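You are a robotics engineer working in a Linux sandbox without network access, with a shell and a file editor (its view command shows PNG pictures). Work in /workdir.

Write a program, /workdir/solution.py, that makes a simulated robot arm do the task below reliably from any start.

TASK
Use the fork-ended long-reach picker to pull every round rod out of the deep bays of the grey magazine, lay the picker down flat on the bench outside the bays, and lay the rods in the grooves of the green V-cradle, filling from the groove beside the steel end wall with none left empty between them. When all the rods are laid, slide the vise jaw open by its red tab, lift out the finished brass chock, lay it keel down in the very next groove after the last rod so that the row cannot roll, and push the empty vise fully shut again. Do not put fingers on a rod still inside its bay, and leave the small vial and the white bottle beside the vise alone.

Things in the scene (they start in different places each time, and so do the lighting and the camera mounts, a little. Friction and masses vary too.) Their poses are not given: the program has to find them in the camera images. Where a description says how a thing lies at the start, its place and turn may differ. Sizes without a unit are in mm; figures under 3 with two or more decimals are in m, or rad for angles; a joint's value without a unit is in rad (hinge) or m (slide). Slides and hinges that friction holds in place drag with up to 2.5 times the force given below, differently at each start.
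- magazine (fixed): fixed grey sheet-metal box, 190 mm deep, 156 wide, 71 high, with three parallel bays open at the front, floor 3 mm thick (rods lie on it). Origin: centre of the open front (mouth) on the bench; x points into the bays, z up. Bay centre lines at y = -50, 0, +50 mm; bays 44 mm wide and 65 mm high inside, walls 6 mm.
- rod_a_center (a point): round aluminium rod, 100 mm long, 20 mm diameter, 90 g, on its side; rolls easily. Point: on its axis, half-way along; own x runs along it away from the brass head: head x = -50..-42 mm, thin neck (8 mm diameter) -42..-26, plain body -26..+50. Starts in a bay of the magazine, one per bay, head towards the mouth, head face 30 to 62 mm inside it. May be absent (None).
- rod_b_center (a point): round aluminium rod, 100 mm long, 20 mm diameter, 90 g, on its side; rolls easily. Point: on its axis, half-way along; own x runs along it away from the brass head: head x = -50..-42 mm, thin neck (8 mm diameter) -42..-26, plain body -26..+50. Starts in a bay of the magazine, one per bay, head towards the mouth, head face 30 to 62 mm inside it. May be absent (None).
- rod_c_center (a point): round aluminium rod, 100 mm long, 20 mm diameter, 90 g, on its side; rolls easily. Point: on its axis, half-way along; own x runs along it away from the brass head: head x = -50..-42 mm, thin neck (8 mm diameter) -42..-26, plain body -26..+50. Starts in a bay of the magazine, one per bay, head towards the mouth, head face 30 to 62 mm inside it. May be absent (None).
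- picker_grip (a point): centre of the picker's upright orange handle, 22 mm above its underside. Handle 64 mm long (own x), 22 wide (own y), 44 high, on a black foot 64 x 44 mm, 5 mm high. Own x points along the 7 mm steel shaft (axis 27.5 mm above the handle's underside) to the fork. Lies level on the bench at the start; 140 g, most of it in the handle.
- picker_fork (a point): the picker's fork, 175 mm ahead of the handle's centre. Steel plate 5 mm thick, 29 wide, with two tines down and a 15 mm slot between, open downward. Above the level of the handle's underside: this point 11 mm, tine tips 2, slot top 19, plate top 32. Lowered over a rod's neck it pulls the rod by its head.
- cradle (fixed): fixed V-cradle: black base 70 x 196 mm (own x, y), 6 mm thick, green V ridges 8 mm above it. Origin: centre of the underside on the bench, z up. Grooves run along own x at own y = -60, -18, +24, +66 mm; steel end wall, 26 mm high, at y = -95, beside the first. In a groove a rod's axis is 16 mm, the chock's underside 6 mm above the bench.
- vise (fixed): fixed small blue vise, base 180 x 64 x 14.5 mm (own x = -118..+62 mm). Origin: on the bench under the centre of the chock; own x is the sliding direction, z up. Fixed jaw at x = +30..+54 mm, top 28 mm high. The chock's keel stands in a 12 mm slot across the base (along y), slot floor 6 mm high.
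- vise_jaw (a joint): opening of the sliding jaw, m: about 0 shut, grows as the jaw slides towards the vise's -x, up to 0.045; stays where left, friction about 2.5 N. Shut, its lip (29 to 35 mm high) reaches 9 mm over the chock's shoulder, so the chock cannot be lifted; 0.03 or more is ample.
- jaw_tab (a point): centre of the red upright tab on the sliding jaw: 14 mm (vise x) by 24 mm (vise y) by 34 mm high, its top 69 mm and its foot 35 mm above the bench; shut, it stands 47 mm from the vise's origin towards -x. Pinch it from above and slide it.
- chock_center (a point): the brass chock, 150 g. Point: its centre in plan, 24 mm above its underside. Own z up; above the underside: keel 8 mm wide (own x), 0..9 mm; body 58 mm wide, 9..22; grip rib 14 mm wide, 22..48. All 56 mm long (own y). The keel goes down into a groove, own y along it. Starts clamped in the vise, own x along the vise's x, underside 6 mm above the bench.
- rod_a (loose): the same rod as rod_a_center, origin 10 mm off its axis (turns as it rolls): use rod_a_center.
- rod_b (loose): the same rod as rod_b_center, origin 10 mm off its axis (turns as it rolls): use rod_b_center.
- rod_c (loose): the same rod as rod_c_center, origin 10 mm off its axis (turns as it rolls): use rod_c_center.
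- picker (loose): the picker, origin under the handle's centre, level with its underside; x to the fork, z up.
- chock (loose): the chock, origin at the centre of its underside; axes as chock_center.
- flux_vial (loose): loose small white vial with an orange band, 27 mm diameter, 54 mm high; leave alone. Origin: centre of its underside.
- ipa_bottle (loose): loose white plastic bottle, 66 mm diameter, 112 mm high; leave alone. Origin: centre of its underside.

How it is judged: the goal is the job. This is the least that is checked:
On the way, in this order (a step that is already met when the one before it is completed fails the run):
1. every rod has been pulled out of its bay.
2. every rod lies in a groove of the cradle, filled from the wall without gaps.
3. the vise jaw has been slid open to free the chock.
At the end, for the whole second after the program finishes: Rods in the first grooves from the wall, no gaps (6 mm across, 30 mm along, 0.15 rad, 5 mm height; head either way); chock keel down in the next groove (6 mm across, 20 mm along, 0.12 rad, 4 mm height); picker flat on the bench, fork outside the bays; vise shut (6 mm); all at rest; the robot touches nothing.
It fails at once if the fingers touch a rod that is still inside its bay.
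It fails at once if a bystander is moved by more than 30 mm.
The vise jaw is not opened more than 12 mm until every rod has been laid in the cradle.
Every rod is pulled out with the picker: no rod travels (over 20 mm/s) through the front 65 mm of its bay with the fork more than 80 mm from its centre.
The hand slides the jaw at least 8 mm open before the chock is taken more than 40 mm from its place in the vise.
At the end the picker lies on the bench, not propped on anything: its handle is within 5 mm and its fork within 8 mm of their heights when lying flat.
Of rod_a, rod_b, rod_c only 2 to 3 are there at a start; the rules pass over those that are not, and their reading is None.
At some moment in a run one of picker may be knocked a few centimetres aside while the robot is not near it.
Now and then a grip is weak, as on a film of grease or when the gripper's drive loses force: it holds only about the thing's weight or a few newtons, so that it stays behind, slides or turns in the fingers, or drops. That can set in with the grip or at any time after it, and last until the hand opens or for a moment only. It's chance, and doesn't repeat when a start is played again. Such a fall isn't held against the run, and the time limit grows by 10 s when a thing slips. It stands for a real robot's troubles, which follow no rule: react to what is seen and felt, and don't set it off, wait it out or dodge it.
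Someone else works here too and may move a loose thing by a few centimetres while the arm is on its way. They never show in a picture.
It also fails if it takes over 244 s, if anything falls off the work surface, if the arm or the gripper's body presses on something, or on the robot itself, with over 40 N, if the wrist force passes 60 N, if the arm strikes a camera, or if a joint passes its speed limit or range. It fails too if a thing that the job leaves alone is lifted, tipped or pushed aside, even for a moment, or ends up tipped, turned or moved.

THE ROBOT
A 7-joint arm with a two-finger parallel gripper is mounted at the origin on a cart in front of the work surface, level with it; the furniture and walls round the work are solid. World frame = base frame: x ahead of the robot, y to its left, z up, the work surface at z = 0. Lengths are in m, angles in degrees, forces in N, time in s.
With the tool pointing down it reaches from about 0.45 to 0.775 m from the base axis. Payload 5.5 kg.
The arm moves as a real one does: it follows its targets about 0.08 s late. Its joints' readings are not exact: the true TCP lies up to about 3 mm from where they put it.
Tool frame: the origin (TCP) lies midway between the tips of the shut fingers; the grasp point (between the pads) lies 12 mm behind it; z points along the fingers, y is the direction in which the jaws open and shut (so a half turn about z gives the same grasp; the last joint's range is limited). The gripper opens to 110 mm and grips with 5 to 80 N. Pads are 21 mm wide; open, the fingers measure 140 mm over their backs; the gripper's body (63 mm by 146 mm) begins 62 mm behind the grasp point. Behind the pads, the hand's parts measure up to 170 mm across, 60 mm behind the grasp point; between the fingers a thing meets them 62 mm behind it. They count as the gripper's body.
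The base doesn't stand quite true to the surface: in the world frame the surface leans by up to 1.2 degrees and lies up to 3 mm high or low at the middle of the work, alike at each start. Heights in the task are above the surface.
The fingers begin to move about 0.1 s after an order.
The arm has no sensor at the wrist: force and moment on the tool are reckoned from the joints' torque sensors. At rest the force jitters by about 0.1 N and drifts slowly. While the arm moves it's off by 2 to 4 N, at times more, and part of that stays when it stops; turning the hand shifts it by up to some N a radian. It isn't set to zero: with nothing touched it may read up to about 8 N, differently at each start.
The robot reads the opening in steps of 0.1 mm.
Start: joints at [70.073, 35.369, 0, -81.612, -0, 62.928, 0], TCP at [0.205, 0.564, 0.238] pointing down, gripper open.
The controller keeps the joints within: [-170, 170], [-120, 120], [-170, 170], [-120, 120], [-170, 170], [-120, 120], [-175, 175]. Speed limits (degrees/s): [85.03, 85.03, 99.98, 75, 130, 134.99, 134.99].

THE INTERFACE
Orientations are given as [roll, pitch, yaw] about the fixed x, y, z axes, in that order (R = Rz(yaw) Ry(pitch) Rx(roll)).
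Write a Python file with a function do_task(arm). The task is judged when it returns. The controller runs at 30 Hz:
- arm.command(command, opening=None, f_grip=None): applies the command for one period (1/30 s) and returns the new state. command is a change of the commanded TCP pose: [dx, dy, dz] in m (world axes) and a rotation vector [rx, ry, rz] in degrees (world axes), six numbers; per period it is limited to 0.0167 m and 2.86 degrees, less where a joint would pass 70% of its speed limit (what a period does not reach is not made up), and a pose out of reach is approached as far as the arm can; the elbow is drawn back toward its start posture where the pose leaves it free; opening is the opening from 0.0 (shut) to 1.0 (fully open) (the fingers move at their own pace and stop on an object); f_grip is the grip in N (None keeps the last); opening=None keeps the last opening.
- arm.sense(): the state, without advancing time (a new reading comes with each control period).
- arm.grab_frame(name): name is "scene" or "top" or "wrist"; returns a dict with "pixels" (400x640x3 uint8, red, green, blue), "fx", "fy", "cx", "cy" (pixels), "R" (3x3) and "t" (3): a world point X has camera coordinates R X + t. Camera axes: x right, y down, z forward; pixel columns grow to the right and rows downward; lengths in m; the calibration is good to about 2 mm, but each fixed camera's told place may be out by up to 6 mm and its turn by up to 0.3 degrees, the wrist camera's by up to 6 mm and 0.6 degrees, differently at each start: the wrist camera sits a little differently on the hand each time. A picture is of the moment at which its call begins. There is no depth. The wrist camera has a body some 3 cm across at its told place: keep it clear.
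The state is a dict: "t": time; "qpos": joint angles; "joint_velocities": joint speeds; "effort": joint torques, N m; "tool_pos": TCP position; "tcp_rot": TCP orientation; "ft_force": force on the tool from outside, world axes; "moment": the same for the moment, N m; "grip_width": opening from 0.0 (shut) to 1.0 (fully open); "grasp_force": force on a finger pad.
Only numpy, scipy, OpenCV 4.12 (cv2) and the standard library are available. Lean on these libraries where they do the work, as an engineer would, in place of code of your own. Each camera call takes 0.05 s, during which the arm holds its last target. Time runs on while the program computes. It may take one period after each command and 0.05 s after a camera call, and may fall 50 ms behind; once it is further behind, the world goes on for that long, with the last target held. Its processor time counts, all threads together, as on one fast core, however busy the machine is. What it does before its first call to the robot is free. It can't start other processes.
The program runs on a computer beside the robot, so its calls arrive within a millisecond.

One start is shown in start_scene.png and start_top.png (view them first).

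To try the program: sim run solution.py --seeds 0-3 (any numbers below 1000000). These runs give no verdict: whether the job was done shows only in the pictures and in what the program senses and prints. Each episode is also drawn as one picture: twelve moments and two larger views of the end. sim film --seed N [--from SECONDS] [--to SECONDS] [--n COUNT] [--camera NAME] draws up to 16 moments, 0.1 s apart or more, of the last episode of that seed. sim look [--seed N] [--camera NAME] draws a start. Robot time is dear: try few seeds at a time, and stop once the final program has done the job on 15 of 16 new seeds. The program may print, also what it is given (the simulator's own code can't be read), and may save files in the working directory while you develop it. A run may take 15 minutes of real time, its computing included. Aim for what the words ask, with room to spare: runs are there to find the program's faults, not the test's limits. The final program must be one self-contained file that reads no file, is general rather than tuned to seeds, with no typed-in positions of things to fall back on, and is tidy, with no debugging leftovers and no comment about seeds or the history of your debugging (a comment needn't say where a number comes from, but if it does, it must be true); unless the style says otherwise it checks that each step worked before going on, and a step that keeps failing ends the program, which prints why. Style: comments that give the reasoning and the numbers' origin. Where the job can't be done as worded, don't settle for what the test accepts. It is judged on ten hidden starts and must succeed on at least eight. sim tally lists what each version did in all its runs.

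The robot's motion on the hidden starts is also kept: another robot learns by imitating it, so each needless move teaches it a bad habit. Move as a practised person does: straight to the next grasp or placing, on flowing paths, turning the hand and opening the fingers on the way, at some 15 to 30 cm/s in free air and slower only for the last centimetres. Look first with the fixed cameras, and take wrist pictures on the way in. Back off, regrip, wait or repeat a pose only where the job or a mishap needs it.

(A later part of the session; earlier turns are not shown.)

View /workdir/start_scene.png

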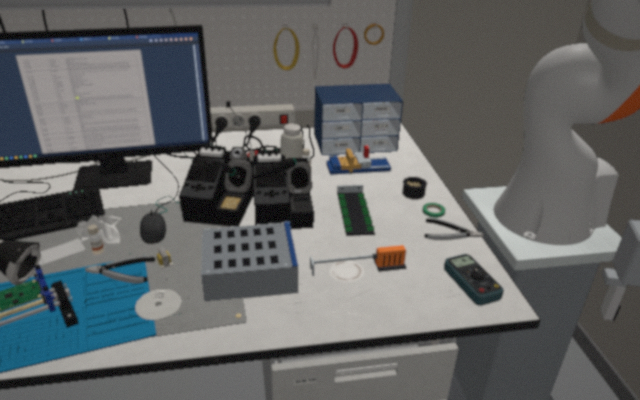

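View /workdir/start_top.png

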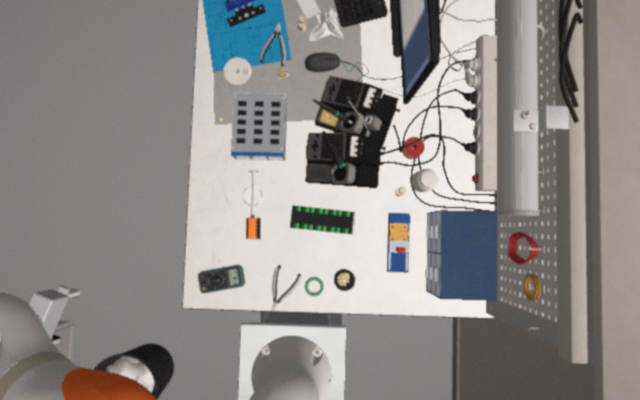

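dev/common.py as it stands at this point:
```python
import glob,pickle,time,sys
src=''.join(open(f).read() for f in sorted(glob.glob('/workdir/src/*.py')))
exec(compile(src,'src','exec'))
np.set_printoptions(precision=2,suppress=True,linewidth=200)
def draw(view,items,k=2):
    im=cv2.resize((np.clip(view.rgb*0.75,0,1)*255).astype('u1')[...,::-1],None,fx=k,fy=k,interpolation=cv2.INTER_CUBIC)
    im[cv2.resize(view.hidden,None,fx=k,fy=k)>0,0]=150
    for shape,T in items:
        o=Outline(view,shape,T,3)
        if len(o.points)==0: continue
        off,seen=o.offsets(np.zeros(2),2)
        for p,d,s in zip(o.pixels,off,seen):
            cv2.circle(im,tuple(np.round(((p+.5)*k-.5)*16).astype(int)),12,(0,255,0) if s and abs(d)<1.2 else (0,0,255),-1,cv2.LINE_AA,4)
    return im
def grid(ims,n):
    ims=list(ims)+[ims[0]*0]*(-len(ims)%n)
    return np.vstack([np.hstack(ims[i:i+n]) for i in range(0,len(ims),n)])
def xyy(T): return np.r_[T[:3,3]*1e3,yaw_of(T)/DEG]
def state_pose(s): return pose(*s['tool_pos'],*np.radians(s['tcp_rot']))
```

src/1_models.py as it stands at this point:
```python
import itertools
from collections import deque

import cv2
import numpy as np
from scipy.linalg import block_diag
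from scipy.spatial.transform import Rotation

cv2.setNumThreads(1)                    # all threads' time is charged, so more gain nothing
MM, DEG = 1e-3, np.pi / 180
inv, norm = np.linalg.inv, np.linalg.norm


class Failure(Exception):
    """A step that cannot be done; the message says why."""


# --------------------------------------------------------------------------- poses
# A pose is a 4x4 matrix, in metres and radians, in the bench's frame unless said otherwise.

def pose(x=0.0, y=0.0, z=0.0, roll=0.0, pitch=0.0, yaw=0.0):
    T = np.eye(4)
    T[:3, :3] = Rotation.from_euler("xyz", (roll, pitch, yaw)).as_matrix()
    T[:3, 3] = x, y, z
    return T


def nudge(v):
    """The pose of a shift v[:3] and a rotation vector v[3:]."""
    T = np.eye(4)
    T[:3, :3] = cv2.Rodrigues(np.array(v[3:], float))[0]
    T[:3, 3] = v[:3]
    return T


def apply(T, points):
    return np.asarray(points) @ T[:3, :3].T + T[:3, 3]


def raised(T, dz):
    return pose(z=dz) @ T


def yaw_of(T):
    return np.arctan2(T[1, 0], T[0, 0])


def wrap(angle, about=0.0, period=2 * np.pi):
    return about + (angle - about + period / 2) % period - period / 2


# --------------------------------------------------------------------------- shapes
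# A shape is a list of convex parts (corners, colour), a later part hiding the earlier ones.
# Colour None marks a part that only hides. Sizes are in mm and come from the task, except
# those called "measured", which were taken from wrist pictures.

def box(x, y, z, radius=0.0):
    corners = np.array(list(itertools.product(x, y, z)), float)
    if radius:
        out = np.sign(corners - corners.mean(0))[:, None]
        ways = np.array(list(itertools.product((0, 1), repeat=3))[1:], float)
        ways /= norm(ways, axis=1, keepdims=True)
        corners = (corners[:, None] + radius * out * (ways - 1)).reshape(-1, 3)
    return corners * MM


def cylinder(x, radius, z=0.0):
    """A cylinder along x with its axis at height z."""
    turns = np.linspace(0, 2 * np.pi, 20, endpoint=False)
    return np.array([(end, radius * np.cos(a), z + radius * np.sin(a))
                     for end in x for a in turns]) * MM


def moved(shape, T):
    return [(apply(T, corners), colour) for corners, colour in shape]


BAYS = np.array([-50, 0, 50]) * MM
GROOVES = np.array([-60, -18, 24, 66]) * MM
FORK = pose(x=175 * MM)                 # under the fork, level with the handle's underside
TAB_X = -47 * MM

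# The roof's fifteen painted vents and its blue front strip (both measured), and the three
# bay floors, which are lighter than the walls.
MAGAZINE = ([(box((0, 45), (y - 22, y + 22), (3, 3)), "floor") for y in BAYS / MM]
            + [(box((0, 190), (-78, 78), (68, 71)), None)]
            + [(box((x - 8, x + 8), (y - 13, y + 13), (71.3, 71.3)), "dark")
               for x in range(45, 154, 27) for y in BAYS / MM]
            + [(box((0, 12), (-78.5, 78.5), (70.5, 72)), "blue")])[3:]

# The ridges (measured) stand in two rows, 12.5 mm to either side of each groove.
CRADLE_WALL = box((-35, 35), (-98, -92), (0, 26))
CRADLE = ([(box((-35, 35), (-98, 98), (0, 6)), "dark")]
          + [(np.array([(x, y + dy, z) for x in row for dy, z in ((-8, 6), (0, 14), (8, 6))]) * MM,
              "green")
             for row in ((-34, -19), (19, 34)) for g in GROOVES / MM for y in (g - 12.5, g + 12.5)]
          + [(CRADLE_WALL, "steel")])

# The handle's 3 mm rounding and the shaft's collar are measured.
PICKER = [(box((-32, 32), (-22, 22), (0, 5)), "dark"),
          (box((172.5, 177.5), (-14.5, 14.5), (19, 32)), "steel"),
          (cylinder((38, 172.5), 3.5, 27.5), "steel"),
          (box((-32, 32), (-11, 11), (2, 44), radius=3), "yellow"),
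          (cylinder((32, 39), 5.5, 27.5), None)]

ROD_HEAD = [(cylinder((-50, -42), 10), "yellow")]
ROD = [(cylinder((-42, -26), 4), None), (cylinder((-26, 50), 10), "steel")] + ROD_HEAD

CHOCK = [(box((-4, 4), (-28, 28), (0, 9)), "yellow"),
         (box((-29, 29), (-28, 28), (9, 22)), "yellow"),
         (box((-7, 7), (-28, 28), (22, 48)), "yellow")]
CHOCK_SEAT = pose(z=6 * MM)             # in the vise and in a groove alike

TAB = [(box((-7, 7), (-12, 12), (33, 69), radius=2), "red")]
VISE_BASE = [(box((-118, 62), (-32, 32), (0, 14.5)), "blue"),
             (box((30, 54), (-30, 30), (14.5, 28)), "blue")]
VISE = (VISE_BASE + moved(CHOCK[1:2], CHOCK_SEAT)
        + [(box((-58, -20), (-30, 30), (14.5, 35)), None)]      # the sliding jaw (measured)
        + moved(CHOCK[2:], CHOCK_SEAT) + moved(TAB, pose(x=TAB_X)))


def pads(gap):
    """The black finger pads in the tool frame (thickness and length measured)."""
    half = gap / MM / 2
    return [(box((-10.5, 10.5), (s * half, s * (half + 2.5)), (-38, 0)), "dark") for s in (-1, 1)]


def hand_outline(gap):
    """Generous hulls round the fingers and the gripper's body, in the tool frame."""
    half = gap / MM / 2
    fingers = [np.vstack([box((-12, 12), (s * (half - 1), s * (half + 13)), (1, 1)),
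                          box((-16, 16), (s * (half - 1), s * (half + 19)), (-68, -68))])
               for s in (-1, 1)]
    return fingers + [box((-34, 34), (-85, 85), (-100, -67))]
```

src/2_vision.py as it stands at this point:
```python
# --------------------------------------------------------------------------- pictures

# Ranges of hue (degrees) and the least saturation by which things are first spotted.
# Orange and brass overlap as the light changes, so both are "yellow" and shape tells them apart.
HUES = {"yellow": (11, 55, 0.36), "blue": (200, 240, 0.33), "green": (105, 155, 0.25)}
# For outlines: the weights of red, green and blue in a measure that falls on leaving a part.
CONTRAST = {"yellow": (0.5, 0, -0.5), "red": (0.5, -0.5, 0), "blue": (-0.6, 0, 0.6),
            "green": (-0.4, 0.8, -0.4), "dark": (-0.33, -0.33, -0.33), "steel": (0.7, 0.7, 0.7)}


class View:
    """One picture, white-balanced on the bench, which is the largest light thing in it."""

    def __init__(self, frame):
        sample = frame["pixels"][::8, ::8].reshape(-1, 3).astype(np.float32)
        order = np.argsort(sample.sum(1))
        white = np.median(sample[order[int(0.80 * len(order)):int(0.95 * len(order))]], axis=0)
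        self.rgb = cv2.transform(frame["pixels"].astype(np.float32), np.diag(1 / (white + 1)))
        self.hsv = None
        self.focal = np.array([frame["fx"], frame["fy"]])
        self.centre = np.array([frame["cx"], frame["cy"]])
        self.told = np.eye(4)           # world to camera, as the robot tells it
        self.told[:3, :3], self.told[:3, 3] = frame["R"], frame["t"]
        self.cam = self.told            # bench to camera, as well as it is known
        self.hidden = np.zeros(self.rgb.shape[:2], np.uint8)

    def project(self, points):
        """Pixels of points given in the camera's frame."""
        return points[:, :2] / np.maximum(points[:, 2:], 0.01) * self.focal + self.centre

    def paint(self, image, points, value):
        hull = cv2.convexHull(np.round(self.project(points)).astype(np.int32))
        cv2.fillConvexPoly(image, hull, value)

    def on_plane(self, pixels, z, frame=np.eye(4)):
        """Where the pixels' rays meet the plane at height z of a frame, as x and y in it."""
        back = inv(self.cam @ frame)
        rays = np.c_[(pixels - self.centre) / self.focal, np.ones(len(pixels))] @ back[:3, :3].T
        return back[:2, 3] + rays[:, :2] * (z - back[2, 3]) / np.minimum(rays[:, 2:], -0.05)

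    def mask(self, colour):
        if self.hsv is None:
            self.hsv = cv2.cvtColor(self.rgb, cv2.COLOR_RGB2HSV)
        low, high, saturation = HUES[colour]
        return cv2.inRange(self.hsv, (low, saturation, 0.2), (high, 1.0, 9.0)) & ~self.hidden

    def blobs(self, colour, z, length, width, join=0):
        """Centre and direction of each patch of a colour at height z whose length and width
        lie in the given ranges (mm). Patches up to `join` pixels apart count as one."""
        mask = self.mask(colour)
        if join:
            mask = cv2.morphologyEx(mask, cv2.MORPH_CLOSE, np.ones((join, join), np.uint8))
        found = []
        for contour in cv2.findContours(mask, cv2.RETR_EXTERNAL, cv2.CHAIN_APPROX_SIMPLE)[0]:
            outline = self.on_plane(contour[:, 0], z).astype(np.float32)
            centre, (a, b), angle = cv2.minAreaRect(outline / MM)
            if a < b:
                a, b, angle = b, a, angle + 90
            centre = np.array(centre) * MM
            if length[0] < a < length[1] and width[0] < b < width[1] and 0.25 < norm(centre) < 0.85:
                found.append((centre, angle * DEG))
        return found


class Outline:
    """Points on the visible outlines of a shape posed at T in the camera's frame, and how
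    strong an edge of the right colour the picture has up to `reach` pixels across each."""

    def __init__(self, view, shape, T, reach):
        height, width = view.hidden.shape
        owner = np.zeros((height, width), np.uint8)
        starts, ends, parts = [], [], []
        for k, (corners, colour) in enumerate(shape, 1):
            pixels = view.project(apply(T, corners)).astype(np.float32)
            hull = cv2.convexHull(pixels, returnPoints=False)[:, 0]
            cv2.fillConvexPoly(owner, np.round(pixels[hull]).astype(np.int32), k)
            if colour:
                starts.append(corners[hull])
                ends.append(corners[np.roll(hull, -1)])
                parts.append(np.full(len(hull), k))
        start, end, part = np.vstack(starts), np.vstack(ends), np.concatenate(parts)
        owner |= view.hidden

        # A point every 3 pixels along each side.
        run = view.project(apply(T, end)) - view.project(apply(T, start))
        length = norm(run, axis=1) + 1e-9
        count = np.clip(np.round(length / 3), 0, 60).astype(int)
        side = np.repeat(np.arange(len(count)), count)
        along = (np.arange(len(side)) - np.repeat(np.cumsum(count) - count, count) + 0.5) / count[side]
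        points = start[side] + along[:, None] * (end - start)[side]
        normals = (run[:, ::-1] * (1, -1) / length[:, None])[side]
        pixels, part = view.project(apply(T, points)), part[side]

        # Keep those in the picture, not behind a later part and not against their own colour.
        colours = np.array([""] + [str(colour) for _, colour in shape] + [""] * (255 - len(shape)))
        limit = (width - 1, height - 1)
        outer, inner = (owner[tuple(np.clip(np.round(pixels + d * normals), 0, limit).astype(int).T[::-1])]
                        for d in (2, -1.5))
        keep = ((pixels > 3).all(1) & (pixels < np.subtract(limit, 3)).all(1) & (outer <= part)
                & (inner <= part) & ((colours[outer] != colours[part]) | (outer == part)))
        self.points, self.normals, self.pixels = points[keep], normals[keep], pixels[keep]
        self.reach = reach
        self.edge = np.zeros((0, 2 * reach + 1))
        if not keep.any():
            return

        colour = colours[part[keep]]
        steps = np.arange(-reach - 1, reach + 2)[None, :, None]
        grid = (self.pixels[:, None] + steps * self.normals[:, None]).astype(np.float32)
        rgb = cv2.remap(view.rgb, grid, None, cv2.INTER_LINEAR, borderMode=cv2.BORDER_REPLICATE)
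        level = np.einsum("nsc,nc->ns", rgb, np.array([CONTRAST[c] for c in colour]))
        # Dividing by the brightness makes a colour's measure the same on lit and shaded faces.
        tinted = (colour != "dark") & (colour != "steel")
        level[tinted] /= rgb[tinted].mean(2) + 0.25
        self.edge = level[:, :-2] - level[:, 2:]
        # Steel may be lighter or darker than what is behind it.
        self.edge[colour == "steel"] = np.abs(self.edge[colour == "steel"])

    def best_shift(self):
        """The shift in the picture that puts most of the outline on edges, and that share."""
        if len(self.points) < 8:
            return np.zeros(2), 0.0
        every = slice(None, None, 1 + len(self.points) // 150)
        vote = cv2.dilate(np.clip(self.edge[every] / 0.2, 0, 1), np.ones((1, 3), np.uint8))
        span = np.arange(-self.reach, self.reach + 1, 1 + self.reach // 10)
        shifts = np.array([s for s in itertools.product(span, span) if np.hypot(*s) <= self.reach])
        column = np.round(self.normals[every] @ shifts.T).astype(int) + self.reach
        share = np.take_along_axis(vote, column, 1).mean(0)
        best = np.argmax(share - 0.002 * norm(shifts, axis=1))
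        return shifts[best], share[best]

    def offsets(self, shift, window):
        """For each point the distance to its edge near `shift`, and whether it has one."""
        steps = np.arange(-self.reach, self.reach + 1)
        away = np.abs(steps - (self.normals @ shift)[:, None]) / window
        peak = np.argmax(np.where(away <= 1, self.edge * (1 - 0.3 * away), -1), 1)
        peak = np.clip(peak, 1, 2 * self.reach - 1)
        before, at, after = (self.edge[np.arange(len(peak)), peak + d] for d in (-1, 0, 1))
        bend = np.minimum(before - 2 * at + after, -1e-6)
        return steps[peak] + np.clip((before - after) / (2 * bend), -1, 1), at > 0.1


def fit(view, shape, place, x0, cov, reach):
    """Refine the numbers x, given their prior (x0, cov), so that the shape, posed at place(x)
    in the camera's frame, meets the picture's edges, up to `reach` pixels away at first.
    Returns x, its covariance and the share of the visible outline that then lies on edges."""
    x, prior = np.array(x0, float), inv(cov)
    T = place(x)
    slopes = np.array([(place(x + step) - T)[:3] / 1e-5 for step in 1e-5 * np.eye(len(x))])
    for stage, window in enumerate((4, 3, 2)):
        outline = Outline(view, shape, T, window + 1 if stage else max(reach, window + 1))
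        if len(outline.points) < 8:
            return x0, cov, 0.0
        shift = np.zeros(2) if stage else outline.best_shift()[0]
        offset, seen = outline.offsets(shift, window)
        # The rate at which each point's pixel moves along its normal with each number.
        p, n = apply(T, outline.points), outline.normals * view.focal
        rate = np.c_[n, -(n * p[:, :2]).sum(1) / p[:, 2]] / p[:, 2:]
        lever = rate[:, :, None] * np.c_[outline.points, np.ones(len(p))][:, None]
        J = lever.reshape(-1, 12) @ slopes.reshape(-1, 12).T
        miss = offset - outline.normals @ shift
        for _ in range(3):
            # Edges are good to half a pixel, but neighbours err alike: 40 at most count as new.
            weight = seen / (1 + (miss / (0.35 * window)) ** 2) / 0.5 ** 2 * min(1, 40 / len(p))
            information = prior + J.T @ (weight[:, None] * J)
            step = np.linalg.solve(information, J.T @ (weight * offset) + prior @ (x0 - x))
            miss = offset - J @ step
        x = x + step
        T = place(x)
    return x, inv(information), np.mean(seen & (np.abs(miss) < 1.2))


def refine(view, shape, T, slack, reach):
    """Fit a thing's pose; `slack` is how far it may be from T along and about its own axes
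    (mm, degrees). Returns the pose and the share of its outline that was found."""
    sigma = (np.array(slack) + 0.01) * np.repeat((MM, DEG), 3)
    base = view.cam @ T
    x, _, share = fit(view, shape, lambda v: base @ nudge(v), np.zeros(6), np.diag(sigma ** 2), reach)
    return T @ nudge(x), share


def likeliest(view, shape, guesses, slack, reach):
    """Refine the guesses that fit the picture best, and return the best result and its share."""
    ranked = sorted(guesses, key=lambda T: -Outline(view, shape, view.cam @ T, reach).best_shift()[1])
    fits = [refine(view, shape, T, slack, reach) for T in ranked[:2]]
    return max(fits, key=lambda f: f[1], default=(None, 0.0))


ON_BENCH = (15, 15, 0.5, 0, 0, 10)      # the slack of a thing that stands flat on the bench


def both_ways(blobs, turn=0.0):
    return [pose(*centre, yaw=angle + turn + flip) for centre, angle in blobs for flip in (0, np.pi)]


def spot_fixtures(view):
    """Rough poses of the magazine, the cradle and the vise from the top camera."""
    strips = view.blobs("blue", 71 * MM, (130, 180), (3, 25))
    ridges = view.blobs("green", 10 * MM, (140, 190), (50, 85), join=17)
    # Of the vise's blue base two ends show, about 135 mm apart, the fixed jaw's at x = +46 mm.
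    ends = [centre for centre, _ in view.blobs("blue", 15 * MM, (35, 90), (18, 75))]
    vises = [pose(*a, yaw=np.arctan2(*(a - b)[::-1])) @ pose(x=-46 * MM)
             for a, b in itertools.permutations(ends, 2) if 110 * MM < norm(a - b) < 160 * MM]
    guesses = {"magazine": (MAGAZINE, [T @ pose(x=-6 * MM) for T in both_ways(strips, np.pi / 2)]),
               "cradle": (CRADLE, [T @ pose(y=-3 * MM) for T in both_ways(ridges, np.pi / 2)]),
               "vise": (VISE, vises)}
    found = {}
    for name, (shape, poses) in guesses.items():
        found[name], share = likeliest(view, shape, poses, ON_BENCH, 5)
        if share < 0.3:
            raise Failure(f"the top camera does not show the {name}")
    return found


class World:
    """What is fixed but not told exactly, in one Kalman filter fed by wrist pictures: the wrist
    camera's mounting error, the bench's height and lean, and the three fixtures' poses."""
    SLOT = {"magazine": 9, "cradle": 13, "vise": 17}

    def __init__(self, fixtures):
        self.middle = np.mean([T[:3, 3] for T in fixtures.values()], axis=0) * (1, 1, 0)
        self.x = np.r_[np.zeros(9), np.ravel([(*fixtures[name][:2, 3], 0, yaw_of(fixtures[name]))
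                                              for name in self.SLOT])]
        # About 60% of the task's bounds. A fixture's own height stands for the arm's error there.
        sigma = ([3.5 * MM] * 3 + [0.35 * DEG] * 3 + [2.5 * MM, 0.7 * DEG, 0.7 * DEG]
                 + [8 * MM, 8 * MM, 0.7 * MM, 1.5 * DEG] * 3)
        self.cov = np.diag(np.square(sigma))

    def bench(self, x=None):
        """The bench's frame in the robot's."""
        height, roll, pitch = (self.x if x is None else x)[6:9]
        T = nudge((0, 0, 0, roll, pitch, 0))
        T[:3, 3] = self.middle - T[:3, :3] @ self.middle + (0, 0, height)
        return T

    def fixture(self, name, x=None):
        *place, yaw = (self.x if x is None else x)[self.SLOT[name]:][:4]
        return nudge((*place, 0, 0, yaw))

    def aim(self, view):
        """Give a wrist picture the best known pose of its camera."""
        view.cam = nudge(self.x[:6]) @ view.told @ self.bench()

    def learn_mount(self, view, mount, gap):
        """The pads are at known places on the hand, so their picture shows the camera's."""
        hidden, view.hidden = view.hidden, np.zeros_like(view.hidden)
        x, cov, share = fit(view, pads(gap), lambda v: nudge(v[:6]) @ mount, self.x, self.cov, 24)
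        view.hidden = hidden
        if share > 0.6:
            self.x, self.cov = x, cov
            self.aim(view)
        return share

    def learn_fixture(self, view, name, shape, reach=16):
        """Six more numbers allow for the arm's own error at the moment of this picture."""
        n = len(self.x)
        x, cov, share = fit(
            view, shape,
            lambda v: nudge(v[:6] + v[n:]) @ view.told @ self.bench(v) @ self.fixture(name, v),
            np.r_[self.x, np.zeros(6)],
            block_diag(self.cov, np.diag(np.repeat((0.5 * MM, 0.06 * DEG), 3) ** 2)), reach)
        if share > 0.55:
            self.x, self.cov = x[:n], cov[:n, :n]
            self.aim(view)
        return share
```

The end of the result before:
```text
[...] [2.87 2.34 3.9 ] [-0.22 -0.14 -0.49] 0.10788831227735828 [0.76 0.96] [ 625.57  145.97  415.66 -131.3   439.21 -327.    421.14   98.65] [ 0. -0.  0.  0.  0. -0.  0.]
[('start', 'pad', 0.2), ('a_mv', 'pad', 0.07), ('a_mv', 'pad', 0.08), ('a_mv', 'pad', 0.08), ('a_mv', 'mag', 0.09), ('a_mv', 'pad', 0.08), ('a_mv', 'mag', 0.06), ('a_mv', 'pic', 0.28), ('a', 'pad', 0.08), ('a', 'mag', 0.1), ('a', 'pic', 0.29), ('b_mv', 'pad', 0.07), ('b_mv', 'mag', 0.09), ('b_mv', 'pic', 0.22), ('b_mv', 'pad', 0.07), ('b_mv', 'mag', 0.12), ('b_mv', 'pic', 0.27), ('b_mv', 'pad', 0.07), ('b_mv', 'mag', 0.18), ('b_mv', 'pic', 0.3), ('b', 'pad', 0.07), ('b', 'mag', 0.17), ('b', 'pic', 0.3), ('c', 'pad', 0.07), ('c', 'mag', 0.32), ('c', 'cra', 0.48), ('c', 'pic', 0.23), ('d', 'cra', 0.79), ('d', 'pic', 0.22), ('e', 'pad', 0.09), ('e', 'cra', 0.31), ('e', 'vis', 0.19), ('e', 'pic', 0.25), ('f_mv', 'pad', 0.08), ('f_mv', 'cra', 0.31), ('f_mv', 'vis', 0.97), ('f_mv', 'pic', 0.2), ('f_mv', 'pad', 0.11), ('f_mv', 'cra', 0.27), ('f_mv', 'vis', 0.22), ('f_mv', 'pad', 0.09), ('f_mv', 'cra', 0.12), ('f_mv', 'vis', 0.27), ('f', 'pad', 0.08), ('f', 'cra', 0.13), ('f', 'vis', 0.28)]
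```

```bash
cd /workdir; cat > dev/tri.py <<'E'
from common import *
fr,log=pickle.load(open(sorted(glob.glob('/workdir/data/fly*'))[0],'rb'))
T={f['tag']:f for f in fr if f['name']=='wrist'}
def tri(*obs):
    A=0;b=0
    for f,u in obs:
        d=f['R'].T@np.array([(u[0]-f['cx'])/f['fx'],(u[1]-f['cy'])/f['fy'],1]);d/=norm(d);c=-f['R'].T@f['t'];M=np.eye(3)-np.outer(d,d);A=A+M;b=b+M@c
    return np.linalg.solve(A,b)*1e3
print('holder bolt',tri((fr[16],(505,107)),(T['f'],(511,96))))
print('holder far rim',tri((fr[16],(608,45)),(T['f'],(608,82))))
print('meter red jack',tri((T['a'],(86,109)),(T['d'],(166,320))))
print('bottle cap',tri((fr[16],(520,290)),(T['f'],(450,320))))
ims=[cv2.resize(fr[0]['pixels'][60:260,280:480,::-1],None,fx=4,fy=4,interpolation=2),cv2.resize(fr[1]['pixels'][80:280,180:380,::-1],None,fx=4,fy=4,interpolation=2)]
for im,f,o in zip(ims,fr[:2],((280,60),(180,80))):
    v=View(f)
    for z in (0,.05,.1,.15):
        u=(v.project(apply(v.cam,[(.6,-.12,z)]))[0]-o)*4;cv2.circle(im,tuple(u.astype(int)),4,(0,0,255),-1)
cv2.imwrite('/workdir/pics/m.png',np.hstack(ims))
E
python3 dev/tri.py
```

View /workdir/pics/m.png

```text
holder bolt [ 579.44 -158.11  116.  ]
holder far rim [ 620.55 -151.94  121.16]
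meter red jack [294.3  266.88  46.03]
bottle cap [ 579.18 -312.71   75.06]
```

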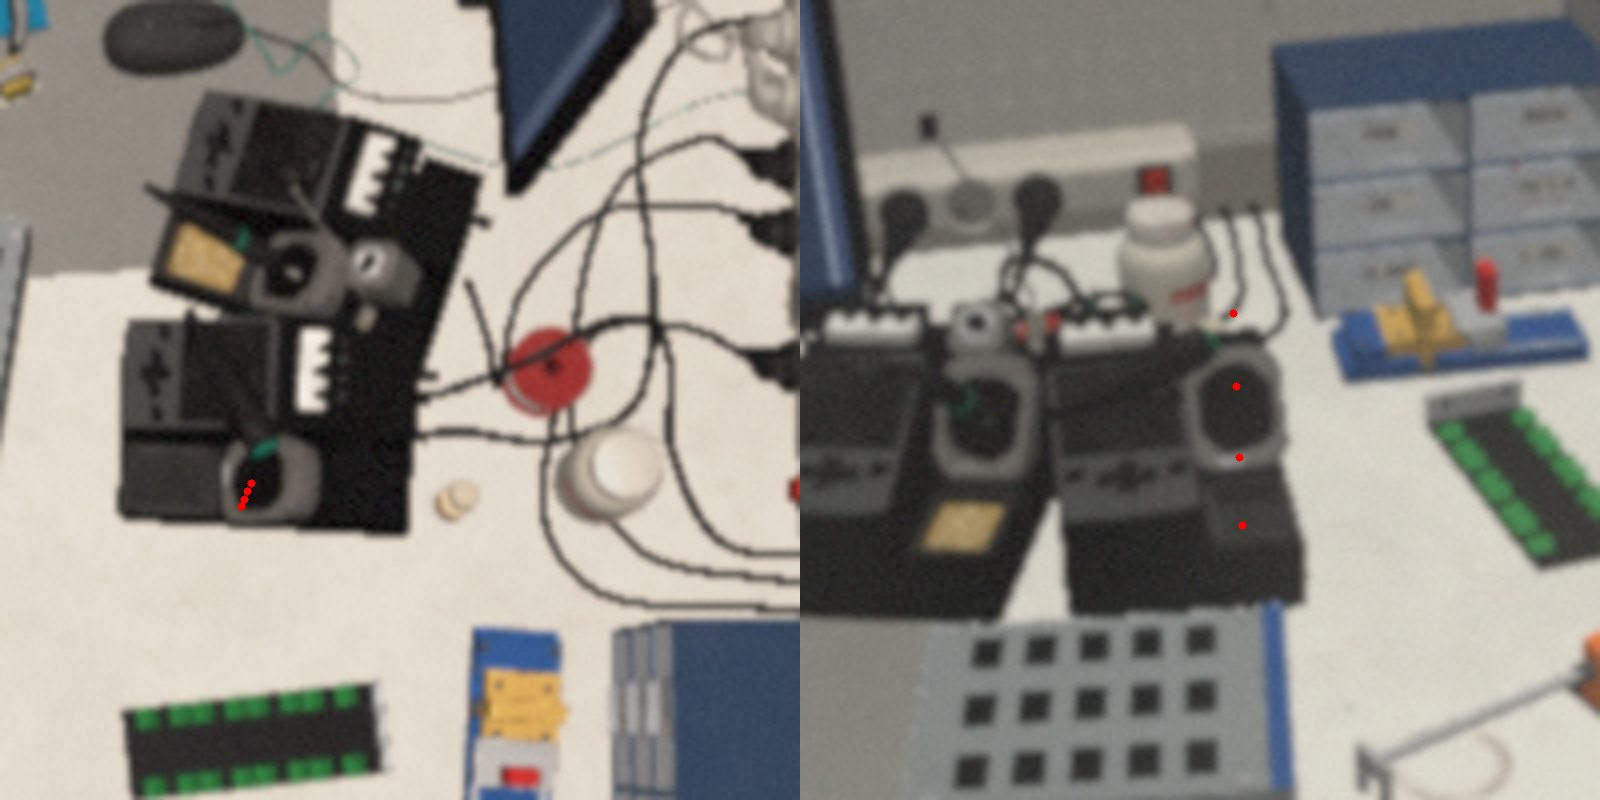

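```bash
cd /workdir; python3 - <<'E'
p='src/1_models.py';s=open(p).read()
a=s.index("# The roof's fifteen");b=s.index("# The handle's 3 mm")
s=s[:a]+'''# The magazine is known by its roof's fifteen painted vents and blue front strip (measured).
MAGAZINE = ([(box((x - 8.5, x + 8.5), (y - 13, y + 13), (71, 71)), "dark")
             for x in range(45, 158, 28) for y in BAYS / MM]
            + [(box((0, 11.5), (-78, 78), (71, 72.5)), "blue")])

# The ridges (measured) stand in two rows, 12.75 mm to either side of each groove.
CRADLE = ([(box((-35, 35), (-98, 98), (0, 6)), "dark")]
          + [(np.array([(x, y + dy, z) for x in row for dy, z in ((-8.5, 6), (0, 14), (8.5, 6))]) * MM,
              "green")
             for row in ((-34.5, -19), (19, 34.5))
             for groove in GROOVES / MM for y in (groove - 12.75, groove + 12.75)]
          + [(box((-35, 35), (-98, -93.5), (0, 26)), "steel")])

'''+s[b:]
s=s.replace("handle's 3 mm rounding","handle's rounding").replace("radius=3)","radius=4)")
s=s[:s.index('def pads')]+'''# The hand's frame is the tool's turned over about x: the origin at the fingertips, z up along
# the hand, the jaws along y and the camera on the -x side.

def pads(gap):
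    """The black finger pads (thickness and length measured)."""
    half = gap / MM / 2 - 0.1
    return [(box((-10.4, 10.4), (s * half, s * (half + 2.8)), (0, 26.3)), "dark") for s in (-1, 1)]


def hand_hulls(gap):
    """Hulls round the fingers and the gripper's body, a little larger than in the pictures."""
    half = gap / MM / 2
    fingers = [np.vstack([box((-11.5, 11.5), (s * (half - 0.5), s * (half + 13)), (-0.5, -0.5)),
                          box((-12, 12), (s * (half - 0.5), s * (half + 19)), (68, 68))])
               for s in (-1, 1)]
    return fingers + [box((-26, 26), (-75, 75), (74, 100))]


'''
s=s.replace('''class Failure(Exception):
    """A step that cannot be done; the message says why."""
''','''class Failure(Exception):
    """The job cannot go on; the message says why."""


class Mishap(Exception):
    """A step went wrong in a way that another try may mend."""


class Blocked(Mishap):
    """The hand felt something in its way and has stopped."""
''')
s=s.replace('''def apply(T, points):''','''def twist(T):
    """The inverse of nudge."""
    return np.r_[T[:3, 3], Rotation.from_matrix(T[:3, :3]).as_rotvec()]


def apply(T, points):''')
open(p,'w').write(s)

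p='src/2_vision.py';s=open(p).read()
s=s.replace('''            raise Failure(f"the top camera does not show the {name}")
''','''            raise Failure(f"the top camera does not show the {name}")

    # The cradle's outline is the same both ways round, but the wall is darker than the bench.
    wall_top = np.array([(x, -96, 26) for x in range(-25, 26, 5)]) * MM
    found["cradle"] = min((found["cradle"], found["cradle"] @ pose(y=6 * MM, yaw=np.pi)),
                          key=lambda T: view.sample(view.rgb, apply(T, wall_top)).mean())
''')
s=s.replace('''    def on_plane(''','''    def sample(self, image, points):
        """The values of an image of this view's size at points of the bench's frame."""
        pixels = self.project(apply(self.cam, points)).astype(np.float32)
        return cv2.remap(image, pixels[None], None, cv2.INTER_LINEAR)[0]

    def on_plane(''')
a=s.index('class World:')
s=s[:a]+'''class World:
    """What is fixed but not told exactly, in one Kalman filter fed by wrist pictures. Its numbers:
    the wrist camera's mounting error (6), the bench's height and lean (3), the joints' offsets (7)
    and each fixture's x, y, z and turn."""
    SLOT = {"magazine": 16, "cradle": 20, "vise": 24}

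    def __init__(self, fixtures):
        self.middle = np.mean([T[:3, 3] for T in fixtures.values()], axis=0) * (1, 1, 0)
        self.x = np.r_[np.zeros(16), np.ravel([(*fixtures[name][:2, 3], 0, yaw_of(fixtures[name]))
                                               for name in self.SLOT])]
        # Deviations of about 60% of the task's bounds; 0.15 degrees a joint make its 3 mm at the TCP.
        sigma = ([3.5 * MM] * 3 + [0.35 * DEG] * 3 + [2 * MM, 0.7 * DEG, 0.7 * DEG] + [0.15 * DEG] * 7
                 + [8 * MM, 8 * MM, 0.3 * MM, 2 * DEG] * 3)
        self.cov = np.diag(np.square(sigma))

    def to_robot(self, screws, x=None):
        """From the bench's frame to the one the robot believes in, at the posture of `screws`."""
        x = self.x if x is None else x
        bench = nudge((0, 0, 0, x[7], x[8], 0))
        bench[:3, 3] = self.middle - bench[:3, :3] @ self.middle + (0, 0, x[6])
        return nudge(-screws @ x[9:16]) @ bench

    def fixture(self, name, x=None):
        *place, yaw = (self.x if x is None else x)[self.SLOT[name]:][:4]
        return nudge((*place, 0, 0, yaw))

    def aim(self, view):
        """Give a wrist picture the best known poses of its camera and of the hand."""
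        view.cam = nudge(self.x[:6]) @ view.told @ self.to_robot(view.screws)
        view.hand = inv(view.cam) @ nudge(self.x[:6]) @ view.mount

    def learn_mount(self, view, gap):
        """The pads are at known places on the hand, so their picture shows the camera's."""
        x, cov, share = fit(view, pads(gap), lambda v: nudge(v[:6]) @ view.mount, self.x, self.cov, 24)
        if share > 0.7:
            self.x, self.cov = x, cov

    def learn(self, view, name, shape, reach=16):
        """Update from a fixture's outline, and say if it was found. Six more numbers allow for
        whatever else is wrong with the camera's pose in this one picture."""
        n = len(self.x)
        x, cov, share = fit(
            view, shape,
            lambda v: (nudge(v[:6] + v[n:]) @ view.told @ self.to_robot(view.screws, v)
                       @ self.fixture(name, v)),
            np.r_[self.x, np.zeros(6)],
            block_diag(self.cov, np.diag(np.repeat((0.25 * MM, 0.04 * DEG), 3) ** 2)), reach)
        if share > 0.6:
            self.x, self.cov = x[:n], cov[:n, :n]
            self.aim(view)
        return share > 0.6


'''
open(p,'w').write(s)
E
cat > src/3_hand.py <<'E'
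# --------------------------------------------------------------------------- the arm

PERIOD = 1 / 30
STROKE = 110 * MM
FAST, STEADY, SLOW = 0.25, 0.12, 0.05   # m/s: in free air, near things, the last centimetres
TURN_RATE = 75 * DEG                    # the controller allows 86 degrees/s
JOINT_RATES = np.array([85, 85, 100, 75, 130, 135, 135]) * DEG
# The arm is a KUKA iiwa 14: each joint's distance from the one before, and its axis. With the
# 283.5 mm from wrist to TCP this reproduces the TCP that the robot reports.
LINKS = [(0.36, (0, 0, 1)), (0, (0, 1, 0)), (0, (0, 0, 1)), (0.42, (0, -1, 0)),
         (0, (0, 0, 1)), (0.40, (0, 1, 0)), (0, (0, 0, 1))]
SHOULDER, WRIST = np.array([0, 0, 0.36]), np.array([0, 0, 0.2835])
FOLDED = 0.418                          # shoulder to wrist with the elbow at 118.8 of 120 degrees


def screws_at(qpos):
    """The twist of the hand, about the base's origin, per radian of each joint (6 x 7)."""
    T, columns = np.eye(4), []
    for angle, (length, axis) in zip(np.radians(qpos), LINKS):
        T = T @ nudge((0, 0, length, *np.multiply(axis, angle)))
        columns.append((T[:3, 3], T[:3, :3] @ axis))
    origins, axes = np.swapaxes(columns, 0, 1)
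    return np.c_[np.cross(origins, axes), axes].T


def in_reach(hand):
    """Whether the elbow has room to spare; only the inner limit of reach matters on this bench."""
    return norm(apply(hand, WRIST) - SHOULDER) > FOLDED + 10 * MM


def choose_grip(places, x, z, yaw, least=0):
    """The hand's pose on a thing, fingertips at (x, 0, z) of it. Much of the work lies too near
    the base for an upright hand, so it leans about the jaws' axis, which leaves the pads flat,
    by as little as brings all the thing's `places` in reach."""
    for lean in sorted(range(-30, 31, 2), key=lambda a: abs(a - least - 0.5)):
        grip = pose(x, 0, z, pitch=-lean * DEG, yaw=yaw)
        if all(in_reach(T @ grip) for T in places):
            return grip
    raise Failure("a thing lies out of the arm's reach")


class Hand:
    """Moves the hand in the bench's frame. A lead point runs along straight lines, and the arm is
    sent its average over the last 0.3 s, so that starts, stops and corners are smooth and one
    move flows into the next. A corner is cut by about 35 ms of travel."""
    WINDOW = np.convolve(np.ones(5), np.ones(6)) / 30

    def __init__(self, arm, world):
        self.arm, self.world = arm, world
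        self.gap, self.squeeze = STROKE, 20.0
        self.held = None                # the width of what the fingers hold
        self.limit = 18.0               # N; motion alone shifts the force reading by up to 7
        self.read(arm.sense())
        self.rest_force = self.state["ft_force"].copy()
        self.mount = View(arm.grab_frame("wrist")).told @ self.told
        self.halt()

    def read(self, state):
        self.state = state
        self.screws = screws_at(state["qpos"])
        self.told = pose(*state["tool_pos"], *np.radians(state["tcp_rot"] - (180, 0, 0)))
        self.width = state["grip_width"] * STROKE

    @property
    def at(self):
        """Where the hand is."""
        return inv(self.world.to_robot(self.screws)) @ self.told

    @property
    def goal(self):
        """Where the last move is taking it."""
        return pose(*self.lead)

    @staticmethod
    def coordinates(T):
        """Position and angles, the yaw counted so that the last joint never passes half a turn."""
        roll, pitch, yaw = Rotation.from_matrix(T[:3, :3]).as_euler("xyz")
        return np.r_[T[:3, 3], roll, pitch, wrap(yaw, np.arctan2(T[1, 3], T[0, 3]) - np.pi)]

    def halt(self, sent=None):
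        """Drop the motion under way and hold the pose the hand has."""
        self.sent = self.told if sent is None else sent
        self.lead = self.coordinates(self.at)
        entry = np.r_[self.lead, twist(self.world.to_robot(self.screws))]
        self.trail = deque([entry] * len(self.WINDOW), len(self.WINDOW))
        self.push = norm(self.state["ft_force"] - self.rest_force)

    def tick(self):
        """One control period. Raises Blocked on contact and Mishap if the load is lost."""
        # The calibration is averaged too, so that a new estimate does not jerk the arm.
        self.trail.append(np.r_[self.lead, twist(self.world.to_robot(self.screws))])
        mean = self.WINDOW @ self.trail
        target = nudge(mean[6:]) @ pose(*mean[:6])
        wrist = apply(target, WRIST) - SHOULDER
        if norm(wrist) < FOLDED:        # a straight line between two good poses can pass too near
            target[:2, 3] += wrist[:2] * (np.sqrt(FOLDED ** 2 - wrist[2] ** 2) / norm(wrist[:2]) - 1)
        shift = target[:3, 3] - self.sent[:3, 3]
        turn = twist(target @ inv(self.sent))[3:] / DEG
        self.read(self.arm.command(np.r_[shift, turn], self.gap / STROKE, self.squeeze))
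        self.sent = target

        force = self.state["ft_force"] - self.rest_force
        if norm(force) < 6:
            self.rest_force += 0.03 * force
        self.push = min(self.push, norm(force))
        against = -force @ shift / norm(shift) if norm(shift) > 0.05 * MM else 0.0
        if against > self.limit or norm(force) > max(28, self.push + 8):
            self.halt(self.sent)
            raise Blocked(f"the hand met {norm(force):.0f} N")
        if self.held and self.width < self.held - 5 * MM:
            self.held = None
            raise Mishap("it slipped out of the fingers")

    def move(self, T, speed, part=1.0):
        """Lead the hand to T, or that part of the way. The hand is still under way on return."""
        start = self.lead
        way = (self.coordinates(T) - start) * part
        rate = PERIOD / max(norm(way[:3]) / speed, norm(way[3:]) / TURN_RATE, PERIOD)
        done = 0.0
        while done < 1:
            # The controller silently drops motion beyond 70% of a joint's speed: stay at 55%.
            step = twist(pose(*self.lead + rate * way) @ inv(self.goal))
            load = np.max(np.abs(np.linalg.pinv(self.screws) @ step) / (0.55 * JOINT_RATES * PERIOD))
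            done = min(1.0, done + rate / max(1.0, load))
            self.lead = start + done * way
            self.tick()

    def coast(self, ticks):
        for _ in range(ticks):
            self.tick()

    def settle(self):
        """Let the hand arrive: the averaging window and the arm's 0.08 s lag."""
        self.coast(len(self.WINDOW) + 2)

    def land(self, T, speed=SLOW, limit=9.0):
        """Move to T and stop there, or earlier at a light touch. Returns the distance left."""
        usual, self.limit = self.limit, limit
        try:
            self.move(T, speed)
            self.settle()
        except Blocked:
            self.coast(2)
        finally:
            self.limit = usual
        return norm(self.at[:3, 3] - T[:3, 3])

    def rise(self, height, speed=STEADY):
        if self.lead[2] < height:
            self.move(raised(self.goal, height - self.lead[2]), speed)

    def work_fingers(self, gap):
        """Order an opening and wait until the fingers, which start 0.1 s late, have stopped."""
        self.gap = gap
        self.coast(5)
        for _ in range(30):
            before = self.width
            self.tick()
            if abs(self.width - before) < 0.4 * MM:
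                break

    def grasp(self, width, force):
        self.squeeze = force
        self.work_fingers(0.0)
        if abs(self.width - width) > 3 * MM:
            raise Mishap(f"the fingers shut to {self.width / MM:.0f} mm, not {width / MM:.0f}")
        self.held = width

    def release(self, gap):
        self.held = None
        self.work_fingers(gap)

    def look(self, calibrate=False):
        """A wrist picture, the hand's own parts masked. With `calibrate`, for empty fingers at
        rest, the camera's mounting is refined first."""
        view = View(self.arm.grab_frame("wrist"))
        view.screws, view.mount = self.screws, self.mount
        if calibrate:
            self.world.learn_mount(view, self.width)
        self.world.aim(view)
        for hull in hand_hulls(self.width):
            view.paint(view.hidden, apply(view.cam @ view.hand, hull), 255)
        return view


E
cat > src/4_job.py <<'E'
# --------------------------------------------------------------------------- finding loose things

def find_picker(view, reach):
    """The picker, which after a slip may lie a little nose up with its fork on a rod."""
    handles = view.blobs("yellow", 30 * MM, (35, 130), (12, 100))
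    guesses = [T @ pose(yaw=a * DEG) for T in both_ways(handles) for a in (-30, -15, 0, 15, 30)]
    T, share = likeliest(view, PICKER, guesses, ON_BENCH, reach)
    if T is not None:
        T, share = refine(view, PICKER, T, ON_BENCH, reach)
    return [T] if share > 0.65 else []


def find_rods(view, reach):
    return []


def rods_in_bays(view, magazine):
    """The rods in the bays, by bay, each as its pose in the magazine's frame. A rod is known by
    its brass head, whose nearest point in the picture is where its face touches the floor."""
    T = view.cam @ magazine
    rows, columns = np.nonzero(view.mask("yellow"))
    floor = view.on_plane(np.c_[columns, rows], 3 * MM, magazine)
    hand_only, rods = view.hidden, {}
    for bay, y in enumerate(BAYS):
        walls = np.zeros_like(hand_only)
        view.paint(walls, apply(T, box((0, 190), (-78, 78), (0, 71))), 255)
        view.paint(walls, apply(T, box((0, 0), (y / MM - 22, y / MM + 22), (0, 68))), 0)
        mine = floor[(walls[rows, columns] == 0) & (np.abs(floor[:, 1] - y) < 24 * MM)
                     & (floor[:, 0] > -92 * MM) & (floor[:, 0] < 150 * MM)]
        if len(mine) < 12:
            continue
        front = mine[mine[:, 0] < np.percentile(mine[:, 0], 3) + 3 * MM]
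        guess = pose(front[:, 0].mean() + 49 * MM, front[:, 1].mean(), 13 * MM)
        view.hidden = hand_only | cv2.dilate(walls, np.ones((3, 3), np.uint8))
        rod, share = refine(view, ROD_HEAD, magazine @ guess, (5, 5, 0, 0, 0, 0), 6)
        view.hidden = hand_only
        rods[bay] = inv(magazine) @ rod if share > 0.5 else guess
        print('bay',bay,guess[:2,3]/MM,rods[bay][:2,3]/MM,share,len(mine))
    return rods
E
cat > src/5_tmp.py <<'E'

def picker_at(x, y, height, pitch=0.0, yaw=0.0):
    return pose(x, y, height, pitch=pitch, yaw=yaw) @ inv(FORK)

def lookout(hand, magazine):
    camera_to_hand = hand.mount
    eye = inv(hand.mount)[:3, 3]
    for slope in (53, 51, 49, 47, 45):
        for distance in np.arange(0.26, 0.12, -0.005):
            T = pose(pitch=-10 * DEG) @ pose(yaw=-65 * DEG)
            T[:3, 3] = np.array((-distance, 0, 0.013 + (distance + 0.062) / np.tan(slope * DEG))) - T[:3, :3] @ eye
            if T[2, 3] > 0.075 and in_reach(magazine @ T):
                print('lookout',slope,distance,T[:3,3])
                return magazine @ T

def do_task(arm):
    np.set_printoptions(precision=2,suppress=True,linewidth=200)
    top = View(arm.grab_frame("top")); arm.grab_frame("scene")
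    W = World(spot_fixtures(top)); P = find_picker(top,5)[0]
    h = Hand(arm, W)
    h.look(True)
    h.gap = 38*MM
    L = lookout(h, W.fixture('magazine'))
    h.move(L, FAST, 0.8)
    v=h.look(True); print(W.learn(v,'magazine',MAGAZINE))
    h.move(L, FAST); h.coast(7)
    v=h.look(True); print(W.learn(v,'magazine',MAGAZINE))
    rods=rods_in_bays(v,W.fixture('magazine'))
    P=(find_picker(v,14)+[P])[0]
    Mg=W.fixture('magazine')
    G=choose_grip([P]+[Mg@picker_at(-.102,r[1,3],.028) for r in rods.values()],12*MM,14*MM,np.pi)
    h.move(raised(P@G,.06),FAST,.4)
    v=h.look(); print(W.learn(v,'magazine',MAGAZINE),W.learn(v,'cradle',CRADLE))
    h.move(raised(P@G,.06),FAST); h.coast(4)
    v=h.look(); print(W.learn(v,'cradle',CRADLE)); P2=find_picker(v,14); print(twist(inv(P)@P2[0])*1e3); P=P2[0]
    h.move(raised(P@G,.035),STEADY)
    print('land',h.land(P@G,.08))
    h.grasp(22*MM,40); print(h.width,h.state['grasp_force'])
    def chk(tag):
        v=h.look(); T,s=refine(v,PICKER,v.hand@inv(G),(10,.5,10,.3,6,.3),12); d=twist(G@inv(v.hand)@T); print(tag,h.state['t'],d[:3]/MM,d[3:]/DEG,s,h.state['grasp_force'],h.state['ft_force']-h.rest_force)
    chk('grasp')
    Mg=W.fixture('magazine')
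    h.move(raised(P,.0285)@G,STEADY)
    for b,r in sorted(rods.items()):
        x,y=r[0,3]-.034,r[1,3]
        def go(x,z,sp): h.move(Mg@picker_at(x,y,z)@G,sp)
        go(-.03,.0285,FAST*.8); chk('entry')
        go(x,.0285,.15); h.coast(6); chk('in')
        go(x,.005,.06); h.coast(5)
        go(-.1015,.005,.11); h.settle(); chk('out')
        go(-.0985,.010,.04); go(-.0985,.0285,.08); arm.grab_frame('scene')
    h.move(Mg@picker_at(-.07,y+.07,.0285,yaw=20*DEG)@G,.15)
    h.move(Mg@picker_at(-.07,y+.07,.01,yaw=20*DEG)@G,.08)
    print('land',h.land(Mg@picker_at(-.07,y+.07,-.003,yaw=20*DEG)@G,.02,8)); chk('down')
    h.release(38*MM); h.rise(.07)
    h.move(Mg@pose(-.06,0,.06,yaw=np.pi),FAST); h.settle(); h.look()
    h.move(Mg@pose(-.06,0.0,.16,yaw=np.pi),FAST); h.settle(); h.look()
    arm.grab_frame('scene');arm.grab_frame('top')
    x=W.x;print(x[:3]*1e3,x[3:6]/DEG,x[6]*1e3,x[7:9]/DEG,x[9:16]/DEG)
E
cat > dev/wrap.py <<'E'

import pickle as _pk, time as _tm, traceback as _tb
_real=do_task
class _Rec:
    def __init__(s,a): s.a=a;s.fr=[];s.log=[];s.st=None
    def sense(s): s.st=s.a.sense();return s.st
    def command(s,c,o=None,f=None):
        if 'INJECT' in globals(): c,o,f=INJECT(s,c,o,f)
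        s.st=s.a.command(c,o,f);s.log.append((s.st,np.array(c),o,f));return s.st
    def grab_frame(s,n):
        f=s.a.grab_frame(n);s.fr.append(dict(f,name=n,state=s.st,i=len(s.log)));return f
def do_task(arm):
    global _R
    np.set_printoptions(precision=2,suppress=True,linewidth=200)
    r=_R=_Rec(arm)
    try:_real(r)
    except Exception: print(_tb.format_exc())
    t=r.st['t'];r.grab_frame('top');r.grab_frame('scene')
    fn='/workdir/data/run_%.0f.pkl'%(r.fr[0]['t'][0]*1e6%1e6);print(fn,'t=%.1f'%t)
    _pk.dump((r.fr,r.log),open(fn,'wb'))
E
cat > dev/go.sh <<'E'
cd /workdir; cat src/*.py $2 dev/wrap.py > dev/trial.py; sim run dev/trial.py --seeds $1
E
sh dev/go.sh 0
```

```text
seed 0: ran (11.02 s, 0.07 s of it while the program computed)
  peaks (forces smoothed over 0.04 s; joint_speed as a share of its limit): {'wrist_N': 40.42, 'joint_speed': 0.49}
  printed:
    lookout 51 0.18999999999999995 [-0.16 -0.08  0.08]
    True
    True
    bay 0 [108.61 -46.23] [106.25 -44.7 ] 1.0 331
    bay 1 [100.06   2.59] [97.62  2.87] 0.8181818181818182 512
    True True
    True
    [-1.38  0.51  0.05  0.   -0.   -2.27]
    land 4.994785909028745e-05
    0.021768054298642536 39.9958598613739
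    grasp 5.6417 [0.03 0.11 0.2 ] [-0.16 -0.56 -0.1 ] 0.8759124087591241 39.9958598613739 [ 0.76 -0.22 -0.19]
    entry 6.3583 [0.04 0.1  0.19] [-0.16 -0.58 -0.11] 0.8759124087591241 39.99408423900604 [ 1.19 -2.24  0.11]
    in 7.3083 [-0.03  0.08  0.15] [-0.15 -0.48 -0.06] 0.7664233576642335 39.995423555374146 [ 2.41 -3.04 -1.08]
    Traceback (most recent call last):
      File "/workdir/dev/trial.py", line 725, in do_task
        try:_real(r)
            ~~~~~^^^
      File "/workdir/dev/trial.py", line 700, in do_task
        go(-.1015,.005,.11); h.settle(); chk('out')
                             ~~~~~~~~^^
      File "/workdir/dev/trial.py", line 560, in settle
        self.coast(len(self.WINDOW) + 2)
        ~~~~~~~~~~^^^^^^^^^^^^^^^^^^^^^^
      File "/workdir/dev/trial.py", line 556, in coast
        self.tick()
        ~~~~~~~~~^^
      File "/workdir/dev/trial.py", line 535, in tick
        raise Blocked(f"the hand met {norm(force):.0f} N")
    program.Blocked: the hand met 31 N
    
    /workdir/data/run_952212.pkl t=9.6
seed 0 drawn, picture: /workdir/pics/film_20_0.png
1 run
```

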